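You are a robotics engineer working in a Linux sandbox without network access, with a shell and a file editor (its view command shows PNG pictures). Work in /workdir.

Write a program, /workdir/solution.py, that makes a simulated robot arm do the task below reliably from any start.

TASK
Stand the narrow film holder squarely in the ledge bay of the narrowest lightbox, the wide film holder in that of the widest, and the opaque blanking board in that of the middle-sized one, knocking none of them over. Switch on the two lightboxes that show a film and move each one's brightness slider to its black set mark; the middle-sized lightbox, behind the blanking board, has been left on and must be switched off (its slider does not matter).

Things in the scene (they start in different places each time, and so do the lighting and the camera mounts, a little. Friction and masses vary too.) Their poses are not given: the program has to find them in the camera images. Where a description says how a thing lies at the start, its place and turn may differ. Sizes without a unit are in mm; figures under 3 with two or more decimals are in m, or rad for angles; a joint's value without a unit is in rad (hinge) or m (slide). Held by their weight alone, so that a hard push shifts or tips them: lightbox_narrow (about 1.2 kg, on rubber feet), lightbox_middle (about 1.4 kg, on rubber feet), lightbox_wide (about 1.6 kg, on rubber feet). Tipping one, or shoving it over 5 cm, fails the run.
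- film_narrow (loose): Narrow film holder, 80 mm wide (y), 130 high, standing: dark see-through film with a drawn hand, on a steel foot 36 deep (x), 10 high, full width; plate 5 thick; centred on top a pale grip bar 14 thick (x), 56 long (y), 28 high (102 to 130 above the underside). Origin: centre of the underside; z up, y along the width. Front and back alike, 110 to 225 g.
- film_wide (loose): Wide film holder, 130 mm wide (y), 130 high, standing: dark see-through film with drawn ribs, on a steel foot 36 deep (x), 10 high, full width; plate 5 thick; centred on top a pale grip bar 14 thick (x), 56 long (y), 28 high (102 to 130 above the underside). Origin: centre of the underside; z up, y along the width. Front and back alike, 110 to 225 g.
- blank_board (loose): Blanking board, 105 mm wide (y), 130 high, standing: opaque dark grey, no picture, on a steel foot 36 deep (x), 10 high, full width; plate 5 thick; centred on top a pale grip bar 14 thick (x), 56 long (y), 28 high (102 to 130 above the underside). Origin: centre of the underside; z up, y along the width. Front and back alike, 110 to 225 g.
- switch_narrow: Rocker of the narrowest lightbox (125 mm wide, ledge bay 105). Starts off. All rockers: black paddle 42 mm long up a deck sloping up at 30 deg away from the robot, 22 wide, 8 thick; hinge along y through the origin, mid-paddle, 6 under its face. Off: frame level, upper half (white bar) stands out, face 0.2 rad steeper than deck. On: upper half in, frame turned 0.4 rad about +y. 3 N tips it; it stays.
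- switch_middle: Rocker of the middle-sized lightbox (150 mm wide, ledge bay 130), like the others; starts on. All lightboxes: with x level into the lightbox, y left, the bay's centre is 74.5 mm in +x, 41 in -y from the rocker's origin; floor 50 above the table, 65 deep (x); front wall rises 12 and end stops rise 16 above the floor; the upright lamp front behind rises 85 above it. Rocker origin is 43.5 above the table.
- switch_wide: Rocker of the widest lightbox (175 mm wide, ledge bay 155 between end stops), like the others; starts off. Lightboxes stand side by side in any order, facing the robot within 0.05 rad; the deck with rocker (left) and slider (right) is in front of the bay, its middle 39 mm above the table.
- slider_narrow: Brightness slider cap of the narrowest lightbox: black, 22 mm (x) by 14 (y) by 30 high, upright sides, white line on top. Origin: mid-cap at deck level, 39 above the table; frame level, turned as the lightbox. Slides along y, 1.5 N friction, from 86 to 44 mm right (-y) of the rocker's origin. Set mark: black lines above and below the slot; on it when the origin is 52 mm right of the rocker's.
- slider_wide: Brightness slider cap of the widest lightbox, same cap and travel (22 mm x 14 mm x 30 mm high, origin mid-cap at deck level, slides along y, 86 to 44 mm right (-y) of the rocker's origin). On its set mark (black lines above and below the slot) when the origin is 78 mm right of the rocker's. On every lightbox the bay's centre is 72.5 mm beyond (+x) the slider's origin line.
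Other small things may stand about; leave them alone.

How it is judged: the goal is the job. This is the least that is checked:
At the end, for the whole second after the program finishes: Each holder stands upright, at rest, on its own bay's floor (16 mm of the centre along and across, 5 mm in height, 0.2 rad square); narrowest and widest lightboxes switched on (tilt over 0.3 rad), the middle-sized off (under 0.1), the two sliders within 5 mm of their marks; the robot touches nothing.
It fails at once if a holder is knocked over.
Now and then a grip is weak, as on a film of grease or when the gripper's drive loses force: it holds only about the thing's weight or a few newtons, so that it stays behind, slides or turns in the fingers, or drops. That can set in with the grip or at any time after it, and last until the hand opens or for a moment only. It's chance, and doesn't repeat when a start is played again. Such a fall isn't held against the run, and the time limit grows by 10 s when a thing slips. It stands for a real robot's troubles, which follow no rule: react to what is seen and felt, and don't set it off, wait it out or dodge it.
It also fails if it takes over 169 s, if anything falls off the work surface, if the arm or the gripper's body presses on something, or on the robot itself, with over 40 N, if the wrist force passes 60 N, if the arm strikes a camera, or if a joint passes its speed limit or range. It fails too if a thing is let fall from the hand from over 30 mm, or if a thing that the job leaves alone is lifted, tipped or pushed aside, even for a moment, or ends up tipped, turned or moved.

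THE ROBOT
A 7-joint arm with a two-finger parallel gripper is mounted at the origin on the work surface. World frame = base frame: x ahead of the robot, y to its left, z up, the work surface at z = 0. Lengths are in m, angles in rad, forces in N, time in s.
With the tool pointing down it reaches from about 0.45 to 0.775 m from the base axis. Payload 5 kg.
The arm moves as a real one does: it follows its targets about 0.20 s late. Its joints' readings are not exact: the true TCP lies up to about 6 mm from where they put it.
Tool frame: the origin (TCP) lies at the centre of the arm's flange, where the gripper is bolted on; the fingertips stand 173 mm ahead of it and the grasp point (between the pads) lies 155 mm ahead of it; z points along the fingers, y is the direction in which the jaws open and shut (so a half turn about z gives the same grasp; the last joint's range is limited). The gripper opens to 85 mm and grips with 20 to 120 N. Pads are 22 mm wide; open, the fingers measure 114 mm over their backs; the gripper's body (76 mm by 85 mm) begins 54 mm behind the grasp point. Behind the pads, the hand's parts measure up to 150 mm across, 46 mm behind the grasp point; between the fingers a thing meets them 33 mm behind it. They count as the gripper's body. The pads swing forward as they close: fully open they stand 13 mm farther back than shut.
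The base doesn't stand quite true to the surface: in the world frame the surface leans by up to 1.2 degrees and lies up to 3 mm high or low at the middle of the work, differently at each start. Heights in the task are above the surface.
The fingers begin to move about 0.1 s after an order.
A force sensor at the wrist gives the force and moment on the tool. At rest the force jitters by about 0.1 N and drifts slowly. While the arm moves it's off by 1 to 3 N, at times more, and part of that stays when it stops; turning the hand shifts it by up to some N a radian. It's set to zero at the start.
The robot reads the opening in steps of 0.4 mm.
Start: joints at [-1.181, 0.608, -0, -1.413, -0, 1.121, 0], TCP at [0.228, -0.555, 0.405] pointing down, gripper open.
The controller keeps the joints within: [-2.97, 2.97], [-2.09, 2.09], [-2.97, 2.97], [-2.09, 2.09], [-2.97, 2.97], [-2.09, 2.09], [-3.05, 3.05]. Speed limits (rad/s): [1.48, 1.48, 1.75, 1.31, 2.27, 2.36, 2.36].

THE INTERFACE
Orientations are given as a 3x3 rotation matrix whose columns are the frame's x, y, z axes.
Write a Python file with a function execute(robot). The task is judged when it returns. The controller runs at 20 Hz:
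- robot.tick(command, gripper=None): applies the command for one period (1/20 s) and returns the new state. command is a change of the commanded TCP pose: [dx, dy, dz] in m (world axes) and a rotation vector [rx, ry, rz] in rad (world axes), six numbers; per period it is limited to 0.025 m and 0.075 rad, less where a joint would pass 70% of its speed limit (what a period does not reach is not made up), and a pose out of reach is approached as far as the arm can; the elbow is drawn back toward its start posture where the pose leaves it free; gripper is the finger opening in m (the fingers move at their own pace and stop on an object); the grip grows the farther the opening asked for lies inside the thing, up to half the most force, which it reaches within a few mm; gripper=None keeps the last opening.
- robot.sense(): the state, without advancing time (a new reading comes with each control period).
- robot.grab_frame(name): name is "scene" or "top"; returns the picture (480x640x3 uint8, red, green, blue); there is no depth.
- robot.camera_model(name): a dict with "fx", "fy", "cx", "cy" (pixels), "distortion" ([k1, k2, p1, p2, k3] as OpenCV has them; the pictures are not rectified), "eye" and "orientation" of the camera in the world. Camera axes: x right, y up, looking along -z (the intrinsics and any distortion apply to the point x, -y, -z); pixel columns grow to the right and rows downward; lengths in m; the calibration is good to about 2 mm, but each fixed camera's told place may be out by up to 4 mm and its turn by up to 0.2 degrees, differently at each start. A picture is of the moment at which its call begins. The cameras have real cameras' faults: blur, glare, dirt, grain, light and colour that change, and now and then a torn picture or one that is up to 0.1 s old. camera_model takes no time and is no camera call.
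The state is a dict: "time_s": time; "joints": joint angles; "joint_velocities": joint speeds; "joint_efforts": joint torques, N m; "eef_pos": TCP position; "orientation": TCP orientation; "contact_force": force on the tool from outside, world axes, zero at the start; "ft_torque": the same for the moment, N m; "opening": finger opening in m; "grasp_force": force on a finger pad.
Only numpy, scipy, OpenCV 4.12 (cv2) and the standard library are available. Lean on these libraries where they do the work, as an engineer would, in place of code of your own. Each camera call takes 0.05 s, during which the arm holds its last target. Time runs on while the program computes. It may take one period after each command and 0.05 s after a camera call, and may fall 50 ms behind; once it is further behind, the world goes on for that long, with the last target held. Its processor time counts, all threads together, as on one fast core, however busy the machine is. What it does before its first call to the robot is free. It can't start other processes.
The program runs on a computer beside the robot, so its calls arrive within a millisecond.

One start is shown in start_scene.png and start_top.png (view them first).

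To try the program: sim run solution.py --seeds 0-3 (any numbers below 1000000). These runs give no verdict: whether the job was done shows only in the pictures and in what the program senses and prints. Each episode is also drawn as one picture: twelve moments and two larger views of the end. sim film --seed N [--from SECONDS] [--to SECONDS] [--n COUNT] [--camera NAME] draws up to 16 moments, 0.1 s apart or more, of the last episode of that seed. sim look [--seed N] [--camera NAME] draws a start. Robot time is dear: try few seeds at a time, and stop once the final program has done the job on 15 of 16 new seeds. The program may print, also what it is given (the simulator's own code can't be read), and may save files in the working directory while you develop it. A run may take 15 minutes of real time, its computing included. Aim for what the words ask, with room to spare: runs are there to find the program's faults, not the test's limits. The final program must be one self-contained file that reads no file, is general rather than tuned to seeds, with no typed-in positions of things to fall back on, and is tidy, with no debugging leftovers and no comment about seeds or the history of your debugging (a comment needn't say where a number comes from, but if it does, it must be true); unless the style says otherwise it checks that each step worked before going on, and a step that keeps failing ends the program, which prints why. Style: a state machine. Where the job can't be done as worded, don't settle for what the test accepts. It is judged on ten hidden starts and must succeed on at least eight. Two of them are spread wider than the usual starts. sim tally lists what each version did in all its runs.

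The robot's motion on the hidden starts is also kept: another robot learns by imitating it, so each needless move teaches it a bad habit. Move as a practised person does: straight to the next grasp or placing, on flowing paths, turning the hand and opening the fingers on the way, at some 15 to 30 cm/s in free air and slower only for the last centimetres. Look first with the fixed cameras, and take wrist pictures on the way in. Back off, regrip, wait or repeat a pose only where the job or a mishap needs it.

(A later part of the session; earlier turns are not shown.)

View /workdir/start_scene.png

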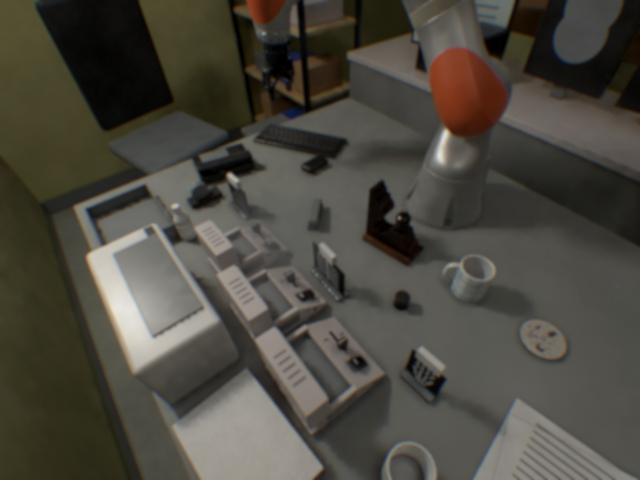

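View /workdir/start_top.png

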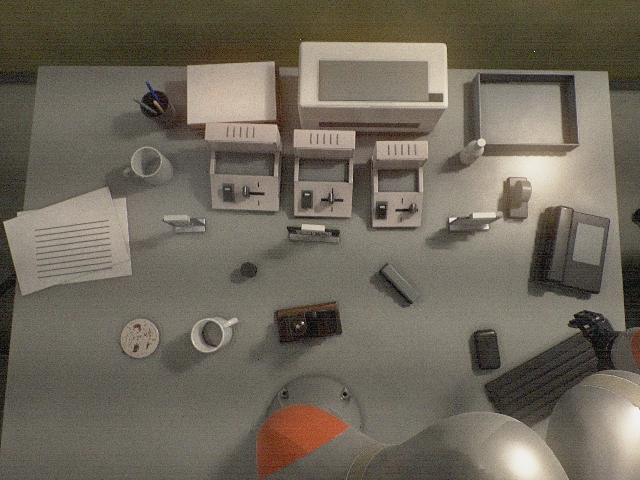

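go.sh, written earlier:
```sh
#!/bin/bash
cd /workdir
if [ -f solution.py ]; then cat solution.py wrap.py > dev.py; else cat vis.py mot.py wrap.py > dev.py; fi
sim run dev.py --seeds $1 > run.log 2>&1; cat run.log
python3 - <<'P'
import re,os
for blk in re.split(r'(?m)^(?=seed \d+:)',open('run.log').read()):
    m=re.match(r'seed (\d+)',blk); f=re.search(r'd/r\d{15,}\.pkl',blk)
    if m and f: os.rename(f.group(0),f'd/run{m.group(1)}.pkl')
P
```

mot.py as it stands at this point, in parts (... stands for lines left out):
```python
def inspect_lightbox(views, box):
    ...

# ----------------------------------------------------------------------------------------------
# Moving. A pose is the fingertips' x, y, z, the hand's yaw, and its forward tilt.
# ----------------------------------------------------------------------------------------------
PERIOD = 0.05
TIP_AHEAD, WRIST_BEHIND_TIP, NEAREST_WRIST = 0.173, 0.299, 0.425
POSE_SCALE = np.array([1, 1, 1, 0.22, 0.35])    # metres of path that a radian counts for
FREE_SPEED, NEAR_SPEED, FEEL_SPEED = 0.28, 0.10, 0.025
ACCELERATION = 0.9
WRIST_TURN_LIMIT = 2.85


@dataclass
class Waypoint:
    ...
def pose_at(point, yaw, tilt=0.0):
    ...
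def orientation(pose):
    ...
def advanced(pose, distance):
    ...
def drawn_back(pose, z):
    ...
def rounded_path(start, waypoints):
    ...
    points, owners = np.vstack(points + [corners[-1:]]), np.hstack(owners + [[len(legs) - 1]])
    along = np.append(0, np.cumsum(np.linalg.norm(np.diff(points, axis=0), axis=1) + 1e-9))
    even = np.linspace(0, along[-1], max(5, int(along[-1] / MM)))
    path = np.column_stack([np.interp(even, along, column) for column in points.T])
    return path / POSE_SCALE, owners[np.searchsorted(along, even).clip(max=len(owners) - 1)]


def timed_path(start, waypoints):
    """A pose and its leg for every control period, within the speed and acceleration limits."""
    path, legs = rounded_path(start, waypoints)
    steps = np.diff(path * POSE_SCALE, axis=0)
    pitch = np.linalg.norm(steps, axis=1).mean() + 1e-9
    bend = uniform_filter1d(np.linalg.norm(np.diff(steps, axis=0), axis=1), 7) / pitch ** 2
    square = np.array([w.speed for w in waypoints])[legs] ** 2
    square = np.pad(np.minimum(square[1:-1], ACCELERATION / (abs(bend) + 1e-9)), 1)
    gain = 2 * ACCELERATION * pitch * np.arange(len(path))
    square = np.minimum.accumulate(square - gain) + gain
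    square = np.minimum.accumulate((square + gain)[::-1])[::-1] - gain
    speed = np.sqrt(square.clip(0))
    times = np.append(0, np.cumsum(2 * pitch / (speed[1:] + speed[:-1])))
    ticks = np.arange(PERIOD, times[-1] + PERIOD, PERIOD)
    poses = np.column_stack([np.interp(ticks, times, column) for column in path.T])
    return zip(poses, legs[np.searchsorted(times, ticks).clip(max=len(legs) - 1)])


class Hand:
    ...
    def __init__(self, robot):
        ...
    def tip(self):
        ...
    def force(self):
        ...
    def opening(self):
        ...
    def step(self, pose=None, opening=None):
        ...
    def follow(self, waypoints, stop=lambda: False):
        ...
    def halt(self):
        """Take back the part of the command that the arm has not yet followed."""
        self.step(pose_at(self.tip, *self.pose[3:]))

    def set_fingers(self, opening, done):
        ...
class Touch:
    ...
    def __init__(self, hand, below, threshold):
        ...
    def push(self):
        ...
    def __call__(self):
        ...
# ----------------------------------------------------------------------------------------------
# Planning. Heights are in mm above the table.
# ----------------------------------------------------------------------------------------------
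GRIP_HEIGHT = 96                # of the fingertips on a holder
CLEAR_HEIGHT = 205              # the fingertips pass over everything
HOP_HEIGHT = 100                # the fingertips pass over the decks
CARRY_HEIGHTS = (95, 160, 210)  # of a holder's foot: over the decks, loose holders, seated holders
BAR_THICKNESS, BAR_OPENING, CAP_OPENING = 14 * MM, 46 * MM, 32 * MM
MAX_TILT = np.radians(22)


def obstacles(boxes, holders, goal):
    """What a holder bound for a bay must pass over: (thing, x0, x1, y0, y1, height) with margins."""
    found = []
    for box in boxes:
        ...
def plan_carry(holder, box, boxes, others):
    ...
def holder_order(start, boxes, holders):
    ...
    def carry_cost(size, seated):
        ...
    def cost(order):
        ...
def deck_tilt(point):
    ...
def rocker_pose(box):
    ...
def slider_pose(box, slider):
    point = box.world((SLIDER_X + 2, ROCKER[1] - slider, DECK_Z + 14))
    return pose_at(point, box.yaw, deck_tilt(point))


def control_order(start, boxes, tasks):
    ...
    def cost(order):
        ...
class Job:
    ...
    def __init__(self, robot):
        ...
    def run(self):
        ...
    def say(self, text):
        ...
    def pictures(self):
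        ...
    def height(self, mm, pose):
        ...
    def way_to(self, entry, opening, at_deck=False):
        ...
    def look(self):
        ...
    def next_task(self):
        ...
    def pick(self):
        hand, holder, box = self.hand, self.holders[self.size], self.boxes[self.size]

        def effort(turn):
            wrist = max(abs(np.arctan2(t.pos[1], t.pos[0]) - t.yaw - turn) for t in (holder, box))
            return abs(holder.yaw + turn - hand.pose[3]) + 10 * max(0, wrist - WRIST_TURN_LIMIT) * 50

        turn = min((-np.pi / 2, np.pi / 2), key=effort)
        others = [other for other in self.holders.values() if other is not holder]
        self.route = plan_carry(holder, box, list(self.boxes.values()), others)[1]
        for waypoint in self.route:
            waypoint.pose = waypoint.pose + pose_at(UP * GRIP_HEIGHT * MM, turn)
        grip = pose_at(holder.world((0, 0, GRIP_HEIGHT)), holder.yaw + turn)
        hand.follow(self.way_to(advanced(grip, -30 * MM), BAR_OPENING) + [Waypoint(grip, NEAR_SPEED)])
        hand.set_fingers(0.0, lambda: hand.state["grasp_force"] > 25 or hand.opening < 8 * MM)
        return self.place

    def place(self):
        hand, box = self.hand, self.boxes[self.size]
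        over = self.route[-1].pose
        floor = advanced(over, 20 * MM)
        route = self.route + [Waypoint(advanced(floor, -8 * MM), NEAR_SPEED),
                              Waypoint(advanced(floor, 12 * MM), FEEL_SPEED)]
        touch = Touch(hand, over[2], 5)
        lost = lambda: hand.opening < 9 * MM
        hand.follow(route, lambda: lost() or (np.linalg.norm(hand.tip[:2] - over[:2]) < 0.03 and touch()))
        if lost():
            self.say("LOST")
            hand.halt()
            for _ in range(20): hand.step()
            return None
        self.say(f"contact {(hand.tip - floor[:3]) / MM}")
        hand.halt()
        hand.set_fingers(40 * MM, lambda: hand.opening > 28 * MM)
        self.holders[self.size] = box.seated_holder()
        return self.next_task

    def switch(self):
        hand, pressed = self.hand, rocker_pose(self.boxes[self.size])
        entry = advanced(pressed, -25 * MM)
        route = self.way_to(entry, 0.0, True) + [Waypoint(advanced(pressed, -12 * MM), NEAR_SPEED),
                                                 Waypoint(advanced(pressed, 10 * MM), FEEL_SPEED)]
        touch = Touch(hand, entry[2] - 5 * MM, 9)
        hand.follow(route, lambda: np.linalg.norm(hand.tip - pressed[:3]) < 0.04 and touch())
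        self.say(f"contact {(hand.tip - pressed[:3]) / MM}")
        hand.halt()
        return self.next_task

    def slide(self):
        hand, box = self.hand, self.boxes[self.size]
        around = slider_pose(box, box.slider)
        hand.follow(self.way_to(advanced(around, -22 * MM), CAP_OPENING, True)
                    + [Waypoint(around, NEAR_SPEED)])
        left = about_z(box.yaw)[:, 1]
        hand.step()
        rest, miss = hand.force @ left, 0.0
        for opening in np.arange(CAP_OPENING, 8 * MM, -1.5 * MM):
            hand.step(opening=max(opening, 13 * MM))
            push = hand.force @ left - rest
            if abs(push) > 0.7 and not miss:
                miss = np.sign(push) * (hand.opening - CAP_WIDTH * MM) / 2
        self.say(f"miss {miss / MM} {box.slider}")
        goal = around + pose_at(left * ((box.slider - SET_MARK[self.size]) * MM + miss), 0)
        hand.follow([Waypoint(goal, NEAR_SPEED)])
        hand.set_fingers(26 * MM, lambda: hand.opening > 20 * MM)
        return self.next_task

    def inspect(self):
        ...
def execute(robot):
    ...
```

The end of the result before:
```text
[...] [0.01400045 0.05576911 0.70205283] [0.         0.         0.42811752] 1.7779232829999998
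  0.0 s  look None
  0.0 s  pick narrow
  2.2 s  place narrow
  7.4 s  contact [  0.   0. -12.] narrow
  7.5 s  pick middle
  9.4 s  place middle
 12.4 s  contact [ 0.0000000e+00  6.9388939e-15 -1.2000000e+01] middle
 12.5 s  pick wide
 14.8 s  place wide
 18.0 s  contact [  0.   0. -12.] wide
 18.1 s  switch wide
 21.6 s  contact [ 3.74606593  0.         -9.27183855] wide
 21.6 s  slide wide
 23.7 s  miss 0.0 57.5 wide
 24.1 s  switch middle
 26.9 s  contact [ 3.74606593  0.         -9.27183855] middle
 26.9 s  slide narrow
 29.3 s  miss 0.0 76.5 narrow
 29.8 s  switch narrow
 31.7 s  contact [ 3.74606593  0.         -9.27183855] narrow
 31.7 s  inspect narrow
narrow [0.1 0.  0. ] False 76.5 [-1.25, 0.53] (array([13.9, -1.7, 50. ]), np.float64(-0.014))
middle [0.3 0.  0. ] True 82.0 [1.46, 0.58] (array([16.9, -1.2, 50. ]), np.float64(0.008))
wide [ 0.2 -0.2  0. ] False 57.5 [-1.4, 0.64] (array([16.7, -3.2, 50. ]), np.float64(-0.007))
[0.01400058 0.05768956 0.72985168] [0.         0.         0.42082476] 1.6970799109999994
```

```bash
cd /workdir; ./go.sh 1 | grep -v next_task; cat > pl.py <<'E'
import pickle,sys,numpy as np
T,F,M=pickle.load(open(f'd/run{sys.argv[1]}.pkl','rb'))
a,b=float(sys.argv[2]),float(sys.argv[3])
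from scipy.spatial.transform import Rotation as R
p=T[0][2]['eef_pos'].copy();O=T[0][2]['orientation']
np.set_printoptions(suppress=True,linewidth=200,precision=1,floatmode='fixed')
for c,g,s in T:
    p=p+c[:3];O=R.from_rotvec(c[3:]).as_matrix()@O
    tip=s['eef_pos']+.173*s['orientation'][:,2]
    if a<=s['time_s']<=b: print('%.2f'%s['time_s'],tip*1e3,(p+.173*O[:,2]-tip)*1e3,'F',s['contact_force'],'M',s['ft_torque']*10,g and round(g*1e3,1),round(s['opening']*1e3,1),round(s['grasp_force'],1))
E
ls pics
```

```text
seed 1: stopped at 25.81 s: the force at the wrist passed 60 N (25.81 s, 1.01 s of it while the program computed)
  peaks (forces smoothed over 0.04 s; joint_speed as a share of its limit): {'wrist_N': 65.98, 'joint_speed': 0.7}
  printed:
      0.0 s  look None
      0.0 s  pick narrow
      4.1 s  place narrow
      7.3 s  contact [-0.06111432 -0.01716548 -0.44652986] narrow
      7.6 s  pick wide
     10.9 s  place wide
     13.8 s  contact [-0.79019532  0.90976827 -1.41998295] wide
     14.1 s  pick middle
     17.3 s  place middle
     19.8 s  contact [-5.43941037  4.59526727 -2.91675179] middle
     20.1 s  switch middle
     24.2 s  contact [-1.88851976  5.04091919 -9.106866  ] middle
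     24.3 s  slide narrow
    d/r1799221065237166009.pkl
seed 1 drawn, picture: /workdir/pics/film_15_1.png
1 run
film_15_1.png
m_scene0.png
m_scene12.png
m_scene4.png
m_scene8.png
m_top0.png
m_top12.png
m_top4.png
m_top8.png
o_scene0.png
o_scene1.png
o_scene10.png
o_scene11.png
o_scene12.png
o_scene13.png
o_scene2.png
o_scene3.png
o_scene4.png
o_scene5.png
o_scene6.png
o_scene7.png
o_scene8.png
o_scene9.png
o_top0.png
o_top1.png
o_top10.png
o_top11.png
o_top12.png
o_top13.png
o_top2.png
o_top3.png
o_top4.png
o_top5.png
o_top6.png
o_top7.png
o_top8.png
o_top9.png
part_0_1.png
z1.png
z2.png
z3.png
```

View /workdir/pics/film_15_1.png

```bash
cd /workdir; python3 pl.py 1 2.9 8 | awk 'NR%2==0 || $1>6.5'; echo; python3 pl.py 1 18.8 20.3;echo; python3 pl.py 1 22.6 26
```

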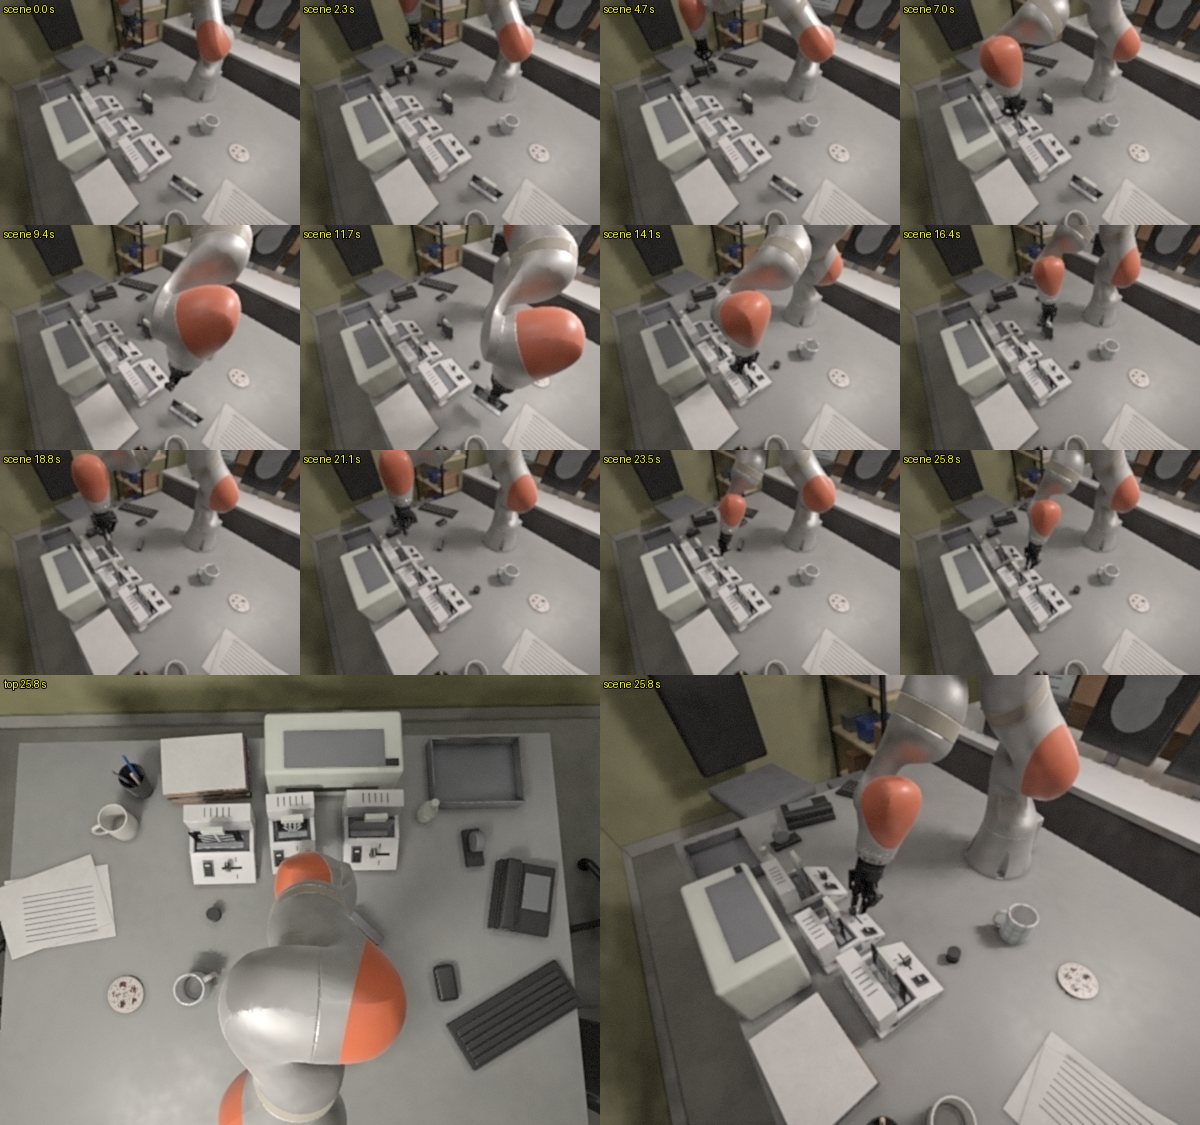

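```text
2.96 [ 473.6 -476.8  177.2] [  8.0   3.0 -36.1] F [-3.2 -0.5  0.9] M [ 0.1 -0.3 -0.3] 46.0 46.0 0.0
3.06 [ 478.6 -475.2  158.9] [  3.1   1.3 -32.1] F [-2.8 -1.0 -1.0] M [-0.0 -0.0 -0.4] None 46.0 0.0
3.16 [ 480.5 -474.5  141.9] [  1.2   0.6 -25.1] F [-2.3 -0.8 -0.6] M [ 0.1  0.1 -0.0] None 46.0 0.0
3.26 [ 481.2 -474.1  128.3] [  0.4   0.3 -21.5] F [-2.5  0.1 -0.8] M [ 0.1  0.1 -0.2] None 46.0 0.0
3.36 [ 481.5 -474.0  116.8] [  0.1   0.2 -18.0] F [-3.9 -0.5 -0.4] M [-0.0  0.1 -0.3] None 46.0 0.0
3.46 [ 481.6 -473.9  107.3] [ 0.1  0.0 -9.4] F [-3.1 -0.4 -0.5] M [-0.0  0.2 -0.3] None 46.0 0.0
3.56 [ 481.6 -473.8  101.8] [ 0.1 -0.0 -3.9] F [-3.2 -0.4 -0.9] M [-0.2  0.1 -0.4] None 46.0 0.0
3.66 [ 481.6 -473.8   99.4] [ 0.1 -0.0 -1.5] F [-3.1 -0.4 -0.5] M [ 0.0  0.1 -0.3] None 46.0 0.0
3.76 [ 481.6 -473.8   98.4] [ 0.0 -0.0 -0.6] F [-2.9 -0.3 -0.3] M [ 0.0  0.1 -0.2] 0.0 46.0 0.0
3.86 [ 481.6 -473.8   98.1] [ 0.0 -0.0 -0.2] F [-3.0 -0.2 -0.3] M [-0.2  0.1 -0.3] 0.0 40.3 0.0
3.96 [ 481.7 -473.8   98.0] [ 0.0  0.0 -0.1] F [-2.7 -0.4  0.1] M [-0.1 -0.5 -0.2] 0.0 25.1 0.1
4.06 [ 481.6 -473.8   97.9] [ 0.0 -0.0 -0.0] F [-2.8  0.0 -3.1] M [ 0.2 -2.4 -0.3] 0.0 13.3 60.5
4.16 [ 481.6 -473.8   97.9] [ 0.1 -0.1  4.5] F [-3.0 -0.3 -2.0] M [ 0.1  0.1 -0.1] None 13.3 60.7
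4.26 [ 481.5 -473.7  100.0] [ 0.1 -0.1 15.8] F [-2.3 -1.6 -3.6] M [-1.1 -1.7 -0.2] None 13.3 60.1
4.36 [ 481.5 -473.7  107.7] [ 0.1 -0.2 30.7] F [-2.2 -0.6 -2.6] M [-0.0 -0.2 -0.3] None 13.3 60.0
4.46 [ 481.6 -473.8  122.7] [ 0.2  0.5 38.7] F [-3.2 -0.2 -2.8] M [-0.0  0.1 -0.3] None 13.3 60.0
4.56 [ 482.0 -473.6  142.3] [ 1.9  5.9 34.7] F [-2.5 -1.1 -0.6] M [-0.3  0.3 -0.3] None 13.3 60.0
4.66 [ 483.1 -470.9  160.6] [ 5.0 14.8 26.7] F [-2.4 -2.0 -1.0] M [-0.8  0.3 -0.2] None 13.3 60.0
4.76 [ 485.6 -463.7  175.0] [ 9.3 26.3 17.5] F [-3.2 -2.3 -0.8] M [-0.8  0.5 -0.3] None 13.3 60.0
4.86 [ 490.4 -450.7  184.6] [13.5 38.3  8.2] F [-3.2 -1.3 -0.4] M [-1.2  0.4 -0.2] None 13.3 60.0
4.96 [ 497.5 -431.5  189.5] [15.5 44.3  3.3] F [-4.4 -2.4 -1.1] M [-0.4  0.4 -0.3] None 13.3 60.0
5.06 [ 505.9 -408.7  191.6] [16.3 46.8  1.3] F [-4.3 -0.8 -1.4] M [-0.2  0.2 -0.3] None 13.3 60.0
5.16 [ 514.8 -384.4  192.4] [16.5 47.8  0.5] F [-2.9 -2.0 -1.3] M [-0.0  0.1 -0.4] None 13.3 60.0
5.26 [ 523.8 -359.6  192.7] [16.6 48.1  0.2] F [-2.7  0.4 -3.7] M [ 0.0  0.1 -0.2] None 13.3 60.0
5.36 [ 532.9 -334.5  192.8] [16.6 48.3  0.1] F [-2.5 -1.9 -1.6] M [ 0.1 -0.0 -0.1] None 13.3 60.0
5.46 [ 542.0 -309.3  192.8] [16.7 48.3  0.1] F [-2.3 -0.8 -1.7] M [-0.1 -0.1 -0.3] None 13.3 60.0
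5.56 [ 551.1 -284.1  192.8] [16.7 48.3  0.1] F [-0.5 -0.9 -1.0] M [ 0.1  0.1 -0.4] None 13.3 60.0
5.66 [ 560.2 -258.9  192.8] [16.7 48.4  0.1] F [-1.4 -0.9 -2.1] M [ 0.1 -0.1 -0.3] None 13.3 60.0
5.76 [ 569.4 -233.7  192.8] [16.7 48.4  0.0] F [-2.6  0.1 -2.2] M [ 0.2  0.1 -0.2] None 13.3 60.0
5.86 [ 578.5 -208.5  192.8] [16.7 48.4  0.1] F [-1.6 -0.9 -1.4] M [ 0.2  0.0 -0.2] None 13.3 60.0
5.96 [ 587.6 -183.3  192.8] [16.7 48.4  0.1] F [-2.8 -0.9 -2.6] M [ 0.0 -0.0 -0.1] None 13.3 60.0
6.06 [ 596.7 -158.1  192.8] [16.7 48.5  0.1] F [-1.3 -1.4 -0.4] M [ 0.2  0.1 -0.1] None 13.3 60.0
6.16 [ 605.8 -132.9  192.8] [16.7 48.5  0.1] F [-0.6 -0.1 -2.3] M [ 0.1 -0.1 -0.1] None 13.3 60.0
6.26 [ 615.0 -107.7  192.8] [16.7 48.5  0.1] F [-1.0  0.1 -0.5] M [ 0.2  0.1 -0.2] None 13.3 60.0
6.36 [624.1 -82.5 192.8] [16.3 47.4 -0.2] F [-1.6  0.1 -2.2] M [ 0.2 -0.0 -0.3] None 13.3 60.0
6.46 [633.0 -57.9 192.6] [13.3 39.0 -4.8] F [-0.7  0.1 -1.9] M [ 0.6 -0.0 -0.1] None 13.3 60.0
6.51 [636.9 -46.8 191.8] [11.1 32.7 -8.3] F [-0.4  0.2 -1.2] M [ 1.1 -0.3 -0.3] None 13.3 60.0
6.56 [640.3 -37.1 190.3] [  8.7  25.9 -12.2] F [-0.9  1.6 -0.5] M [ 1.2 -0.4 -0.1] None 13.3 60.0
6.61 [643.1 -29.1 187.8] [  6.3  19.0 -16.7] F [-0.9  1.2 -1.5] M [ 1.1 -0.3 -0.1] None 13.3 60.0
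6.66 [645.3 -22.8 184.3] [  4.2  12.8 -19.5] F [-0.8  0.4 -0.9] M [ 1.2 -0.4 -0.1] None 13.3 60.0
6.71 [646.8 -18.3 179.7] [  2.7   8.3 -20.0] F [-1.6 -0.7  0.1] M [ 1.1 -0.3 -0.2] None 13.3 60.0
6.76 [647.8 -15.2 174.6] [  1.7   5.2 -19.5] F [-0.4  0.4 -1.1] M [ 1.1 -0.3 -0.2] None 13.3 60.0
6.81 [648.4 -13.3 169.4] [  1.1   3.2 -17.0] F [-1.0  0.5 -2.8] M [ 0.5 -0.2 -0.1] None 13.3 60.0
6.86 [648.8 -12.0 164.5] [  0.7   2.0 -13.4] F [-0.6  0.7 -2.5] M [ 0.5 -0.1 -0.0] None 13.3 60.0
6.91 [649.0 -11.3 160.3] [  0.5   1.2 -10.5] F [-1.4 -0.3 -2.8] M [ 0.3 -0.2 -0.2] None 13.3 60.0
6.96 [649.1 -10.8 156.9] [ 0.3  0.7 -8.4] F [-1.7  0.2 -2.1] M [ 0.3  0.0 -0.2] None 13.3 60.0
7.01 [649.2 -10.5 154.3] [ 0.3  0.5 -7.0] F [-1.2 -0.5 -2.2] M [ 0.2 -0.1 -0.1] None 13.3 60.0
7.06 [649.3 -10.3 152.2] [ 0.2  0.3 -6.1] F [-0.9 -0.5 -2.1] M [ 0.3 -0.1 -0.1] None 13.3 60.0
7.11 [649.3 -10.2 150.4] [ 0.1  0.2 -5.6] F [-1.2  0.2 -1.5] M [ 0.2  0.0 -0.1] None 13.3 60.0
7.16 [649.4 -10.1 148.8] [ 0.1  0.1 -5.2] F [-1.2  0.2 -1.8] M [ 0.2  0.0 -0.2] None 13.3 60.0
7.21 [649.4 -10.1 147.3] [ 0.1  0.1 -5.0] F [-1.2 -0.5 -2.0] M [ 0.3 -0.1 -0.2] None 13.3 60.0
7.26 [649.4 -10.1 145.9] [ 0.1  0.0 -4.9] F [-1.0 -0.7 -1.8] M [ 0.4  0.0 -0.2] None 13.3 60.0
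7.31 [649.4 -10.1 144.6] [ 0.1  0.0 -4.8] F [-0.8 -2.2  5.2] M [-3.2 -1.0 -0.1] None 13.3 61.3
7.36 [649.6 -10.2 143.6] [-0.2  0.1  1.0] F [-1.3 -2.3  7.3] M [-3.1  1.5  0.2] None 13.3 63.3
7.41 [649.6 -10.2 143.0] [-0.2  0.1  1.6] F [-0.7 -1.7  6.5] M [-1.9  0.6  0.1] 40.0 13.3 64.7
7.46 [649.5 -10.1 143.1] [-0.1  0.1  1.5] F [-1.0 -0.6 -1.4] M [ 0.6  0.3 -0.1] 40.0 13.3 63.5
7.51 [649.4 -10.1 143.4] [-0.0  0.0  1.2] F [-1.2 -0.6  0.3] M [-0.1  0.1 -0.3] 40.0 19.0 0.0
7.56 [649.4 -10.1 143.8] [-0.0  0.0  0.8] F [-1.1 -0.6  0.1] M [-0.0 -0.0 -0.3] 40.0 26.6 0.0
7.61 [649.4 -10.1 144.1] [-0.0 -0.0  0.5] F [-1.0 -0.4  0.1] M [-0.1  0.1 -0.3] 40.0 33.8 0.0
7.66 [649.4 -10.1 144.3] [-0.0 -0.0  1.5] F [-1.1 -0.6  0.2] M [-0.0 -0.2 -0.0] None 39.5 0.0
7.71 [649.4 -10.1 144.5] [ 0.0 -0.0  4.6] F [-0.8 -0.4 -0.2] M [ 0.1  0.1 -0.0] None 39.9 0.0
7.76 [649.4 -10.1 145.2] [0.1 0.0 9.6] F [-0.8 -1.0 -0.3] M [-0.1 -0.1 -0.2] None 39.9 0.0
7.81 [649.3 -10.1 146.8] [ 0.1 -0.0 15.8] F [-1.1 -0.2 -0.7] M [ 0.1 -0.1 -0.0] None 39.9 0.0
7.86 [649.3 -10.1 149.8] [ 0.0  0.6 22.6] F [-1.3 -0.3 -1.7] M [-0.0  0.0 -0.1] None 39.9 0.0
7.91 [649.3 -10.0 154.4] [-0.4  2.8 26.6] F [-1.2 -0.9 -0.9] M [-0.1 -0.1 -0.0] None 39.9 0.0
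7.96 [649.3  -9.7 160.6] [-1.2  6.2 27.6] F [-0.3 -0.2 -0.4] M [-0.2 -0.2 -0.1] None 39.9 0.0

18.81 [ 600.9 -190.6  191.4] [ 40.9 -30.3  -2.8] F [-0.8 -0.8 -1.4] M [-0.0 -0.2 -0.2] None 13.3 58.3
18.86 [ 610.8 -197.7  191.1] [ 36.8 -27.4  -5.7] F [-0.6 -0.4 -0.5] M [-0.4 -0.5 -0.1] None 13.3 58.3
18.91 [ 619.8 -204.2  190.2] [ 31.5 -23.5  -9.0] F [ 0.3 -1.8 -1.1] M [-0.4 -0.8 -0.1] None 13.3 58.3
18.96 [ 627.7 -209.9  188.5] [ 25.7 -19.2 -12.7] F [ 0.2 -1.2 -1.2] M [-0.7 -0.9 -0.1] None 13.3 58.3
19.01 [ 634.0 -214.5  185.9] [ 19.8 -15.0 -16.8] F [-0.0 -1.2 -1.0] M [-0.5 -1.0 -0.3] None 13.3 58.3
19.06 [ 638.8 -218.0  182.2] [ 15.0 -11.4 -18.7] F [-0.3 -1.7 -1.3] M [-0.5 -1.0 -0.1] None 13.3 58.3
19.11 [ 642.1 -220.6  177.7] [ 11.7  -8.9 -19.1] F [-0.2 -1.4 -2.0] M [-0.4 -0.8 -0.1] None 13.3 58.3
19.16 [ 644.3 -222.2  172.8] [  9.5  -7.3 -18.1] F [-1.2 -1.9 -2.1] M [-0.1 -0.4  0.0] None 13.3 58.3
19.21 [ 645.7 -223.2  167.9] [  8.1  -6.3 -15.1] F [-0.8 -1.3 -2.1] M [-0.3 -0.3 -0.2] None 13.3 58.3
19.26 [ 646.5 -223.8  163.4] [  7.3  -5.6 -11.8] F [-0.3 -1.3 -2.7] M [-0.0 -0.2 -0.0] None 13.3 58.3
19.31 [ 647.0 -224.2  159.6] [ 6.8 -5.2 -9.3] F [-0.6 -0.9 -2.6] M [-0.2 -0.1 -0.1] None 13.3 58.3
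19.36 [ 647.4 -224.5  156.7] [ 6.4 -5.0 -7.6] F [-0.9 -0.7 -2.5] M [ 0.1 -0.1 -0.2] None 13.3 58.3
19.41 [ 647.6 -224.6  154.4] [ 6.2 -4.8 -6.6] F [-0.9 -0.9 -2.1] M [ 0.3 -0.2 -0.1] None 13.3 58.3
19.46 [ 647.7 -224.7  152.4] [ 6.1 -4.7 -5.9] F [-0.8 -0.8 -1.9] M [ 0.1  0.1 -0.2] None 13.3 58.3
19.51 [ 647.8 -224.8  150.7] [ 6.0 -4.6 -5.4] F [-1.0 -0.4 -1.8] M [-0.1 -0.0 -0.2] None 13.3 58.3
19.56 [ 647.9 -224.8  149.2] [ 5.9 -4.6 -5.2] F [-0.9 -0.6 -2.0] M [ 0.1 -0.3 -0.2] None 13.3 58.3
19.61 [ 647.9 -224.9  147.8] [ 5.9 -4.6 -5.0] F [-1.3 -0.6 -1.7] M [ 0.1  0.2 -0.1] None 13.3 58.3
19.66 [ 647.9 -224.9  146.4] [ 5.9 -4.6 -4.9] F [-1.7 -0.6 -1.5] M [ 0.2  0.1 -0.2] None 13.3 58.3
19.71 [ 648.0 -224.9  145.1] [ 5.8 -4.6 -4.8] F [-1.4 -0.9 -1.5] M [ 0.2 -0.0 -0.2] None 13.3 58.3
19.76 [ 648.0 -224.9  143.8] [ 5.8 -4.5 -4.8] F [-0.8  0.1  1.4] M [ 2.7 -0.3 -0.1] None 13.3 58.8
19.81 [ 648.3 -224.9  143.2] [ 5.4 -4.6 -5.4] F [-1.3  3.6 31.9] M [ 5.8  7.7 -0.3] None 13.3 63.7
19.86 [ 648.8 -224.8  142.9] [-0.4 -0.0  0.3] F [-4.7  5.8 54.2] M [10.4 18.9 -0.3] None 13.3 67.4
19.91 [ 648.5 -224.6  142.9] [-0.1 -0.3  0.3] F [-1.7 -2.0 45.5] M [-5.0 11.6 -0.1] 40.0 13.3 66.0
19.96 [ 647.4 -224.1  143.2] [ 1.0 -0.8 -0.0] F [ 1.7 -7.3 29.7] M [-15.9  -4.6   0.4] 40.0 13.3 63.0
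20.01 [ 645.6 -222.8  142.7] [ 2.8 -2.1  0.5] F [-1.9 -0.3 -0.5] M [-0.1  0.2 -0.0] 40.0 19.4 0.2
20.06 [ 644.3 -221.7  142.5] [ 4.1 -3.1  0.7] F [-2.0 -0.0 -0.1] M [ 0.0  0.2 -0.0] 40.0 26.6 0.0
20.11 [ 643.7 -221.3  142.7] [ 4.7 -3.6  0.5] F [-1.4 -0.3 -0.0] M [-0.1  0.2 -0.1] 40.0 34.2 0.0
20.16 [ 643.3 -220.9  142.9] [ 5.1 -3.9  1.4] F [-1.2 -0.2  0.1] M [ 0.2  0.1 -0.0] None 39.5 0.0
20.21 [ 643.0 -220.7  143.1] [ 5.4 -4.2  4.6] F [-1.1 -0.2 -0.2] M [-0.0 -0.1 -0.1] None 39.9 0.0
20.26 [ 642.8 -220.5  143.8] [ 5.6 -4.3  9.5] F [-0.9 -0.3 -0.8] M [ 0.2 -0.0 -0.1] None 39.9 0.0

22.61 [ 527.2 -183.6   94.7] [ 19.1  -4.1 -36.3] F [1.2 3.1 0.7] M [-0.2  4.0  0.6] None 0.0 0.0
22.66 [ 531.2 -183.5   84.4] [ 17.1  -4.2 -30.6] F [0.8 2.2 0.6] M [-0.1  4.0  0.4] None 0.0 0.0
22.71 [ 534.6 -183.4   75.4] [ 15.5  -4.3 -26.2] F [0.1 2.4 0.2] M [-0.1  3.9  0.3] None 0.0 0.0
22.76 [ 537.5 -183.3   67.8] [ 13.8  -4.4 -21.5] F [0.4 3.2 0.9] M [-0.2  3.9  0.7] None 0.0 0.0
22.81 [ 539.9 -183.3   61.3] [ 11.9  -4.5 -16.4] F [0.6 3.5 0.3] M [-0.1  3.8  0.6] None 0.0 0.0
22.86 [ 541.9 -183.2   56.1] [ 10.4  -4.5 -12.4] F [1.1 3.8 0.5] M [-0.0  3.9  0.7] None 0.0 0.0
22.91 [ 543.4 -183.2   52.1] [ 9.4 -4.5 -9.6] F [0.9 3.5 0.3] M [-0.0  4.0  0.7] None 0.0 0.0
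22.96 [ 544.5 -183.2   49.2] [ 8.7 -4.5 -7.8] F [0.6 3.6 1.2] M [-0.2  3.9  0.6] None 0.0 0.0
23.01 [ 545.4 -183.2   46.8] [ 8.3 -4.6 -6.5] F [0.5 3.5 1.1] M [-0.1  3.8  0.5] None 0.0 0.0
23.06 [ 546.2 -183.2   44.8] [ 8.0 -4.6 -5.7] F [0.1 3.5 0.7] M [-0.2  4.0  0.5] None 0.0 0.0
23.11 [ 546.8 -183.2   43.2] [ 7.8 -4.5 -5.2] F [-0.2  3.6  0.4] M [-0.1  3.9  0.6] None 0.0 0.0
23.16 [ 547.4 -183.2   41.7] [ 7.7 -4.5 -5.0] F [0.3 3.1 1.0] M [-0.2  4.0  0.5] None 0.0 0.0
23.21 [ 547.9 -183.2   40.4] [ 7.7 -4.5 -4.8] F [0.5 3.5 1.0] M [-0.1  3.8  0.5] None 0.0 0.0
23.26 [ 548.4 -183.2   39.1] [ 7.6 -4.5 -4.7] F [0.1 3.5 1.0] M [0.1 4.0 0.7] None 0.0 0.0
23.31 [ 548.9 -183.2   37.9] [ 7.6 -4.5 -4.6] F [0.1 3.3 1.2] M [-0.1  3.9  0.5] None 0.0 0.0
23.36 [ 549.4 -183.2   36.7] [ 7.6 -4.5 -4.5] F [-0.5  3.3  1.9] M [-0.1  3.8  0.5] None 0.0 0.2
23.41 [ 549.9 -183.2   35.5] [ 7.5 -4.5 -4.5] F [-1.6  3.4  4.2] M [-0.0  4.4  0.5] None -0.0 1.3
23.46 [ 550.3 -183.2   34.4] [ 7.6 -4.5 -4.5] F [-2.5  3.5  3.9] M [-0.3  6.4  0.4] None -0.0 1.7
23.51 [ 550.7 -183.2   33.1] [ 7.7 -4.5 -4.5] F [-2.9  3.2  3.5] M [-0.4  8.0  0.4] None -0.0 1.9
23.56 [ 551.1 -183.2   31.9] [ 7.7 -4.5 -4.4] F [-3.7  3.4  3.2] M [-0.4  9.1  0.1] None -0.0 2.1
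23.61 [ 551.7 -183.1   30.8] [ 7.5 -4.6 -4.1] F [2.7 8.8 3.0] M [10.5 -3.1  5.5] None -0.0 2.7
23.66 [ 552.5 -182.8   29.8] [ 7.0 -4.9 -3.7] F [2.1 9.6 5.2] M [12.1 -3.8  6.5] None -0.0 3.2
23.71 [ 552.9 -182.8   28.8] [ 6.5 -5.0 -2.8] F [2.3 9.4 5.1] M [11.7 -3.8  6.0] None -0.0 3.1
23.76 [ 553.3 -182.8   28.0] [ 6.1 -5.0 -1.9] F [2.4 9.3 5.2] M [11.6 -4.4  6.0] None -0.0 3.0
23.81 [ 553.6 -182.7   27.4] [ 5.9 -5.0 -1.3] F [1.8 9.2 7.0] M [11.7 -4.7  6.1] None -0.0 3.1
23.86 [ 553.7 -182.7   27.0] [ 5.7 -5.0 -0.9] F [0.2 9.9 7.4] M [12.6 -2.4  6.4] None -0.0 3.3
23.91 [ 553.8 -182.7   26.8] [ 5.7 -5.0 -0.7] F [-0.2 10.0  6.4] M [12.6 -0.1  6.5] None -0.0 3.4
23.96 [ 553.7 -182.7   26.5] [ 5.7 -5.0 -0.5] F [-0.3 10.0  7.6] M [12.4 -1.0  6.4] None -0.0 3.3
24.01 [ 553.8 -182.7   26.5] [ 5.6 -5.0 -0.4] F [-0.8 10.2  8.5] M [12.6 -1.0  6.4] None -0.0 3.4
24.06 [ 553.8 -182.7   26.4] [ 5.6 -5.0 -0.3] F [-1.0 10.2  8.9] M [12.9 -0.9  6.4] None -0.0 3.4
24.11 [ 553.8 -182.7   26.4] [ 5.6 -5.0 -0.3] F [-0.9 10.3  6.0] M [12.7  0.8  6.6] None -0.0 3.4
24.16 [ 553.8 -182.7   26.3] [ 5.6 -5.0 -0.2] F [-0.6  9.9  6.6] M [12.5  0.2  6.5] None -0.0 3.3
24.21 [ 553.8 -182.7   26.3] [ 5.6 -5.0 -0.2] F [-0.7 10.0  6.8] M [12.6  0.3  6.5] None -0.0 3.3
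24.26 [ 553.8 -182.7   26.2] [ 0.0 -0.0  0.0] F [-0.1  9.7  6.7] M [12.4  0.0  6.3] None -0.0 3.3
24.31 [ 553.3 -182.3   26.3] [ 0.1 -0.4  1.0] F [3.1 5.8 4.1] M [ 5.9 -2.6  3.3] None -0.0 1.7
24.36 [ 551.9 -181.4   26.4] [ 0.2 -1.3  4.0] F [0.2 2.8 0.4] M [-0.3  4.0  0.7] None -0.0 0.0
24.41 [ 550.3 -180.4   26.9] [-0.3 -2.3  8.7] F [ 0.2  3.6 -0.0] M [-0.2  4.2  0.7] None 0.0 0.0
24.46 [ 548.7 -179.6   28.4] [-1.7 -3.1 14.6] F [0.6 3.4 0.1] M [0.3 4.3 0.5] None 0.0 0.0
24.51 [ 547.0 -179.0   31.2] [-3.8 -3.7 21.1] F [ 1.3  3.3 -0.7] M [0.1 4.0 0.5] None 0.0 0.0
24.56 [ 544.9 -178.7   35.6] [-6.2 -4.0 28.1] F [-0.1  3.6 -0.7] M [-0.2  4.1  0.6] None 0.0 0.0
24.61 [ 542.2 -178.5   41.8] [-7.7 -4.2 32.2] F [ 0.7  3.7 -0.6] M [-0.1  4.1  0.7] None 0.0 0.0
24.66 [ 539.1 -178.4   49.5] [-7.7 -3.5 32.8] F [ 0.1  4.1 -0.5] M [-0.2  4.0  0.8] None 0.0 0.0
24.71 [ 535.8 -178.3   58.0] [-6.3 -1.1 30.8] F [0.2 4.1 0.7] M [-0.3  4.1  0.5] None 0.0 0.0
24.76 [ 532.5 -177.9   66.5] [-3.9  2.4 27.2] F [1.2 3.5 0.0] M [-0.4  4.0  0.5] None 0.0 0.0
24.81 [ 529.7 -176.8   74.4] [-0.9  6.9 22.9] F [0.3 3.0 1.4] M [-0.5  4.0  0.4] None 0.0 0.0
24.86 [ 527.6 -174.6   81.2] [ 2.5 12.0 18.2] F [-0.1  2.7  2.2] M [-0.5  4.0  0.4] 32.0 0.0 0.0
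24.91 [ 526.2 -171.4   86.9] [ 6.4 18.1 13.2] F [-0.7  1.9  1.4] M [-0.8  4.0  0.3] 32.0 0.0 0.0
24.96 [ 525.7 -166.6   91.2] [10.3 24.8  8.8] F [-0.5  1.7  1.3] M [-0.7  4.2  0.2] 32.0 6.1 0.0
25.01 [ 526.3 -160.2   94.4] [13.6 31.6  5.6] F [-0.1  1.2  1.8] M [-0.8  4.0  0.2] 32.0 13.3 0.0
25.06 [ 527.9 -152.1   96.4] [16.0 36.9  3.5] F [-0.7  1.9  1.8] M [-0.8  4.1  0.3] 32.0 20.9 0.0
25.11 [ 530.2 -142.3   97.6] [17.6 40.5  2.2] F [0.1 1.9 2.5] M [-0.5  4.0  0.3] 32.0 28.1 0.0
25.16 [ 533.2 -131.3   98.4] [18.5 42.7  1.3] F [0.6 2.8 1.4] M [-0.5  4.1  0.5] 32.0 31.9 0.0
25.21 [ 536.5 -119.4   98.8] [18.7 42.3  0.6] F [0.0 2.8 1.3] M [-0.3  3.9  0.6] 32.0 31.9 0.0
25.26 [ 540.0 -107.2   99.0] [18.6 39.1 -1.3] F [0.3 3.4 1.5] M [0.2 3.8 0.6] 32.0 31.9 0.0
25.31 [543.5 -95.3  98.9] [18.1 33.6 -4.3] F [0.2 3.7 1.8] M [0.3 3.8 0.7] 32.0 31.9 0.0
25.36 [547.0 -84.4  98.3] [17.6 26.9 -7.8] F [0.1 4.9 1.2] M [0.6 3.7 0.9] 32.0 31.9 0.0
25.41 [550.3 -75.0  96.8] [ 17.1  19.6 -11.8] F [0.6 4.8 2.2] M [0.6 3.7 1.2] 32.0 31.9 0.0
25.46 [553.4 -67.4  94.4] [ 17.0  12.4 -16.5] F [-0.1  4.8  1.5] M [0.8 3.7 0.9] 32.0 31.9 0.0
25.51 [556.5 -61.6  91.0] [ 16.2   6.6 -19.0] F [0.3 5.2 0.8] M [0.6 3.7 0.9] None 31.9 0.0
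25.56 [559.4 -57.6  86.6] [ 15.2   2.6 -19.2] F [0.4 4.5 1.0] M [0.4 3.8 0.9] None 31.9 0.0
25.61 [562.1 -54.9  81.8] [ 14.4  -0.1 -19.0] F [0.4 4.5 1.2] M [0.2 3.8 0.8] None 31.9 0.0
25.66 [564.5 -53.2  76.8] [ 13.8  -1.8 -18.6] F [0.3 3.9 0.7] M [0.2 3.9 0.7] None 31.9 0.0
25.71 [566.8 -52.2  71.9] [ 13.2  -2.8 -17.7] F [0.7 3.0 0.6] M [0.1 3.7 0.7] None 31.9 0.0
25.76 [568.9 -51.5  67.2] [ 11.8  -3.5 -14.7] F [-1.7  3.6  3.9] M [-1.9  4.0  0.1] None 31.9 2.3
```

```bash
cd /workdir; python3 - <<'E'
t=open('mot.py').read()
def rep(a,b):
    global t
    assert a in t,a
    t=t.replace(a,b)
rep('FREE_SPEED, NEAR_SPEED, FEEL_SPEED = 0.28, 0.10, 0.025','''FREE_SPEED, NEAR_SPEED, FEEL_SPEED = 0.28, 0.10, 0.015
SHOULDER_HEIGHT, UPPER_ARM, FOREARM = 0.36, 0.42, 0.40
JOINT_SPEEDS = 0.6 * np.array([1.48, 1.48, 1.31, 2.36, 2.36])''')
rep('def timed_path','''def main_joints(path):
    """Joints 1, 2, 4, 6 and 7 along a path, roughly, with the elbow in the upright plane."""
    x, y, z, yaw, tilt = path.T
    x, z = x - WRIST_BEHIND_TIP * np.sin(tilt), z + WRIST_BEHIND_TIP * np.cos(tilt) - SHOULDER_HEIGHT
    base, out = np.arctan2(y, x), np.hypot(x, y)
    cosine = (out ** 2 + z ** 2 - UPPER_ARM ** 2 - FOREARM ** 2) / (2 * UPPER_ARM * FOREARM)
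    elbow = np.arccos(cosine.clip(-1, 1))
    shoulder = np.arctan2(out, z) - np.arctan2(FOREARM * np.sin(elbow), UPPER_ARM + FOREARM * cosine)
    return np.column_stack([base, shoulder, elbow, shoulder + elbow + tilt, base - yaw])


def timed_path''')
rep('''    square = np.array([w.speed for w in waypoints])[legs] ** 2
''','''    joint_time = (abs(np.gradient(main_joints(path), axis=0)) / JOINT_SPEEDS).max(axis=1)
    square = np.minimum(np.array([w.speed for w in waypoints])[legs], pitch / (joint_time + 1e-9)) ** 2
''')
rep('''        self.step(pose_at(self.tip, *self.pose[3:]))''','''        self.step(advanced(pose_at(self.tip, *self.pose[3:]), -1.5 * MM))''')
rep('46 * MM, 32 * MM','46 * MM, 38 * MM')
rep('''hand.set_fingers(0.0, lambda: hand.state["grasp_force"] > 25 or hand.opening < 8 * MM)''','''hand.set_fingers(GRIP, lambda: hand.opening < 15 * MM and hand.state["grasp_force"] > 8)''')
rep('MAX_TILT =','GRIP = 11.5 * MM\nMAX_TILT =')
rep('lambda: hand.opening < 9 * MM','lambda: hand.opening < 12.3 * MM')
rep('floor, -8 * MM','floor, -9 * MM')
rep('Touch(hand, over[2], 5)','Touch(hand, over[2] - 8 * MM, 3)')
rep('entry[2] - 5 * MM, 9','entry[2] - 10 * MM, 8')
rep('pressed, -12 * MM','pressed, -11 * MM')
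rep('pressed, 10 * MM','pressed, 7 * MM')
rep('DECK_Z + 14','DECK_Z + 17')
rep('[Waypoint(around, NEAR_SPEED)]','[Waypoint(around, 0.04)]')
rep('advanced(around, -22 * MM)','advanced(around, -18 * MM)')
rep('8 * MM, -1.5 * MM','7 * MM, -2 * MM')
open('mot.py','w').write(t)
E
./go.sh 1 | grep -v next_task; python3 pl.py 1 4 4.4;  python3 pl.py 1 7 8.2
```

```text
seed 1: ran (39.24 s, 0.89 s of it while the program computed)
  peaks (forces smoothed over 0.04 s; joint_speed as a share of its limit): {'wrist_N': 30.31, 'joint_speed': 0.61}
  printed:
      0.0 s  look None
      0.0 s  pick narrow
      3.8 s  place narrow
      7.3 s  contact [ 0.18453327 -0.09215772 -0.73662213] narrow
      7.6 s  pick wide
     10.9 s  place wide
     14.2 s  contact [-0.04090088 -0.00956761 -1.10214134] wide
     14.5 s  pick middle
     17.4 s  place middle
     20.3 s  contact [-0.02341883  0.03463197 -2.6358416 ] middle
     20.6 s  switch middle
     24.4 s  contact [ 0.58044062  0.05081264 -3.0144867 ] middle
     24.4 s  slide narrow
     27.3 s  miss -8.960000000000003 83.0 narrow
     28.1 s  switch narrow
     30.0 s  contact [0.75721136 0.07317168 1.18720986] narrow
     30.0 s  switch wide
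     32.3 s  contact [-0.00879795  0.17321134  2.73099731] wide
     32.3 s  slide wide
     34.8 s  miss -8.960000000000003 56.0 wide
     35.7 s  inspect wide
    narrow [0.4 0.4 0. ] True 51.0 [1.13, 0.83] (array([-0.2, -2.4, 50. ]), np.float64(0.001))
    middle [ 0.7 -0.2  0. ] False 45.5 [-0.74, 0.74] (array([-0.8,  2.6, 50. ]), np.float64(0.012))
    wide [-0.9 -0.6  0. ] True 76.0 [0.96, 0.81] (array([-0.9,  3.7, 50. ]), np.float64(-0.001))
    d/r1799221169727191510.pkl
seed 1 drawn, picture: /workdir/pics/film_16_1.png
1 run
4.04 [ 481.5 -473.7  103.0] [ 0.1 -0.2 23.0] F [-3.1  0.2 -3.4] M [ 0.2  0.1 -0.3] None 13.3 60.1
4.09 [ 481.5 -473.7  107.7] [ 0.1 -0.2 30.7] F [-2.9 -0.3 -3.8] M [-0.0 -0.1 -0.3] None 13.3 60.1
4.14 [ 481.6 -473.7  114.2] [ 0.1 -0.1 36.8] F [-2.6  0.1 -3.0] M [ 0.1  0.0 -0.2] None 13.3 60.1
4.19 [ 481.6 -473.8  122.7] [ 0.2  0.5 38.7] F [-3.5 -0.8 -3.1] M [-0.0  0.1 -0.3] None 13.3 60.1
4.24 [ 481.8 -473.8  132.3] [ 0.8  2.6 37.5] F [-3.0 -0.9 -2.5] M [-0.2  0.1 -0.3] None 13.3 60.1
4.29 [ 482.0 -473.6  142.3] [ 1.9  5.9 34.7] F [-2.7 -0.9 -1.1] M [-0.2  0.4 -0.3] None 13.3 60.1
4.34 [ 482.4 -472.7  151.9] [ 3.3 10.1 31.0] F [-2.9 -1.6 -0.3] M [-0.5  0.2 -0.2] None 13.3 60.1
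4.39 [ 483.1 -470.9  160.6] [ 5.0 14.8 26.7] F [-3.5 -1.5  0.5] M [-0.8  0.4 -0.2] None 13.3 60.1
7.04 [649.4 -10.1 148.6] [ 0.1  0.0 -2.9] F [-0.7 -0.3 -1.7] M [ 0.3  0.0 -0.1] None 13.3 60.0
7.09 [649.4 -10.0 147.8] [ 0.1  0.0 -2.9] F [-1.0 -0.4 -1.7] M [ 0.2  0.1 -0.1] None 13.3 60.0
7.14 [649.4 -10.0 147.0] [ 0.1  0.0 -2.8] F [-1.0 -0.2 -1.5] M [ 0.3  0.2 -0.0] None 13.3 60.0
7.19 [649.4 -10.0 146.3] [ 0.1  0.0 -2.8] F [-1.2 -0.3 -1.7] M [ 0.4  0.2 -0.1] None 13.3 60.0
7.24 [649.4 -10.0 145.5] [ 0.1 -0.0 -2.8] F [-1.0 -0.7 -1.9] M [ 0.1  0.1 -0.3] None 13.3 60.0
7.29 [649.4 -10.0 144.7] [ 0.1 -0.0 -2.8] F [-1.0 -1.0 -0.6] M [-0.2  0.0 -0.3] None 13.3 60.1
7.34 [649.6 -10.1 144.3] [-0.2  0.1 -3.1] F [-1.4 -2.9 17.7] M [-3.3  3.9  0.1] None 13.3 62.8
7.39 [649.9 -10.2 144.1] [-0.3  0.1  1.7] F [-2.6 -4.0 30.7] M [-3.6 10.0  0.7] None 13.3 64.7
7.44 [650.0 -10.3 144.2] [-0.3  0.1  1.6] F [-3.3 -2.6 23.6] M [-1.1 11.4  0.6] 40.0 13.3 63.6
7.49 [649.8 -10.2 144.4] [-0.1  0.1  1.4] F [-2.8 -1.4  9.8] M [-0.1  7.6  0.3] 40.0 13.3 61.5
7.54 [649.7 -10.1 144.6] [-0.0 -0.0  1.2] F [-1.2 -0.4 -0.3] M [ 0.2 -0.3 -0.0] 40.0 19.0 0.1
7.59 [649.6 -10.1 144.9] [ 0.0 -0.0  0.9] F [-1.1 -0.5  0.1] M [-0.0  0.1 -0.1] 40.0 26.6 0.0
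7.64 [649.6 -10.1 145.2] [ 0.0 -0.0  0.6] F [-1.1 -0.5  0.2] M [-0.0 -0.1 -0.0] 40.0 33.8 0.0
7.69 [649.6 -10.1 145.4] [ 0.0 -0.0  1.5] F [-0.9 -0.6  0.0] M [ 0.0 -0.1 -0.1] None 39.5 0.0
7.74 [649.6 -10.1 145.7] [ 0.0 -0.0  4.6] F [-0.9 -0.6  0.1] M [-0.1 -0.0  0.0] None 39.9 0.0
7.79 [649.6 -10.1 146.4] [ 0.1 -0.0  9.6] F [-1.2 -0.8 -0.4] M [-0.1  0.0 -0.2] None 39.9 0.0
7.84 [649.5 -10.1 148.0] [ 0.1  0.0 15.8] F [-1.3  0.1 -0.8] M [ 0.1  0.2 -0.1] None 39.9 0.0
7.89 [649.5 -10.1 151.0] [-0.0  0.8 22.6] F [-1.0 -0.3 -1.7] M [-0.1  0.2  0.1] None 39.9 0.0
7.94 [649.5 -10.1 155.6] [-0.5  3.2 26.3] F [-0.5 -0.9 -0.5] M [-0.0  0.0 -0.1] None 39.9 0.0
7.99 [649.5  -9.7 161.7] [-1.3  6.8 27.2] F [-1.3 -0.7  0.2] M [-0.1  0.0 -0.2] None 39.9 0.0
8.04 [649.4  -8.6 168.7] [-2.4 11.3 25.9] F [-1.4 -0.9 -0.8] M [-0.5 -0.0 -0.1] None 39.9 0.0
8.09 [649.0  -6.5 175.6] [-3.5 16.4 23.2] F [-0.9 -1.2  0.2] M [-0.4 -0.2 -0.1] None 39.9 0.0
8.14 [648.4  -3.1 182.2] [-4.7 22.0 19.7] F [-0.6 -1.5  1.0] M [-0.5 -0.0 -0.1] 46.0 39.9 0.0
8.19 [647.5   1.6 188.0] [-6.2 28.7 15.6] F [-0.7 -0.9  0.1] M [-0.6 -0.2 -0.2] 46.0 39.9 0.0
```

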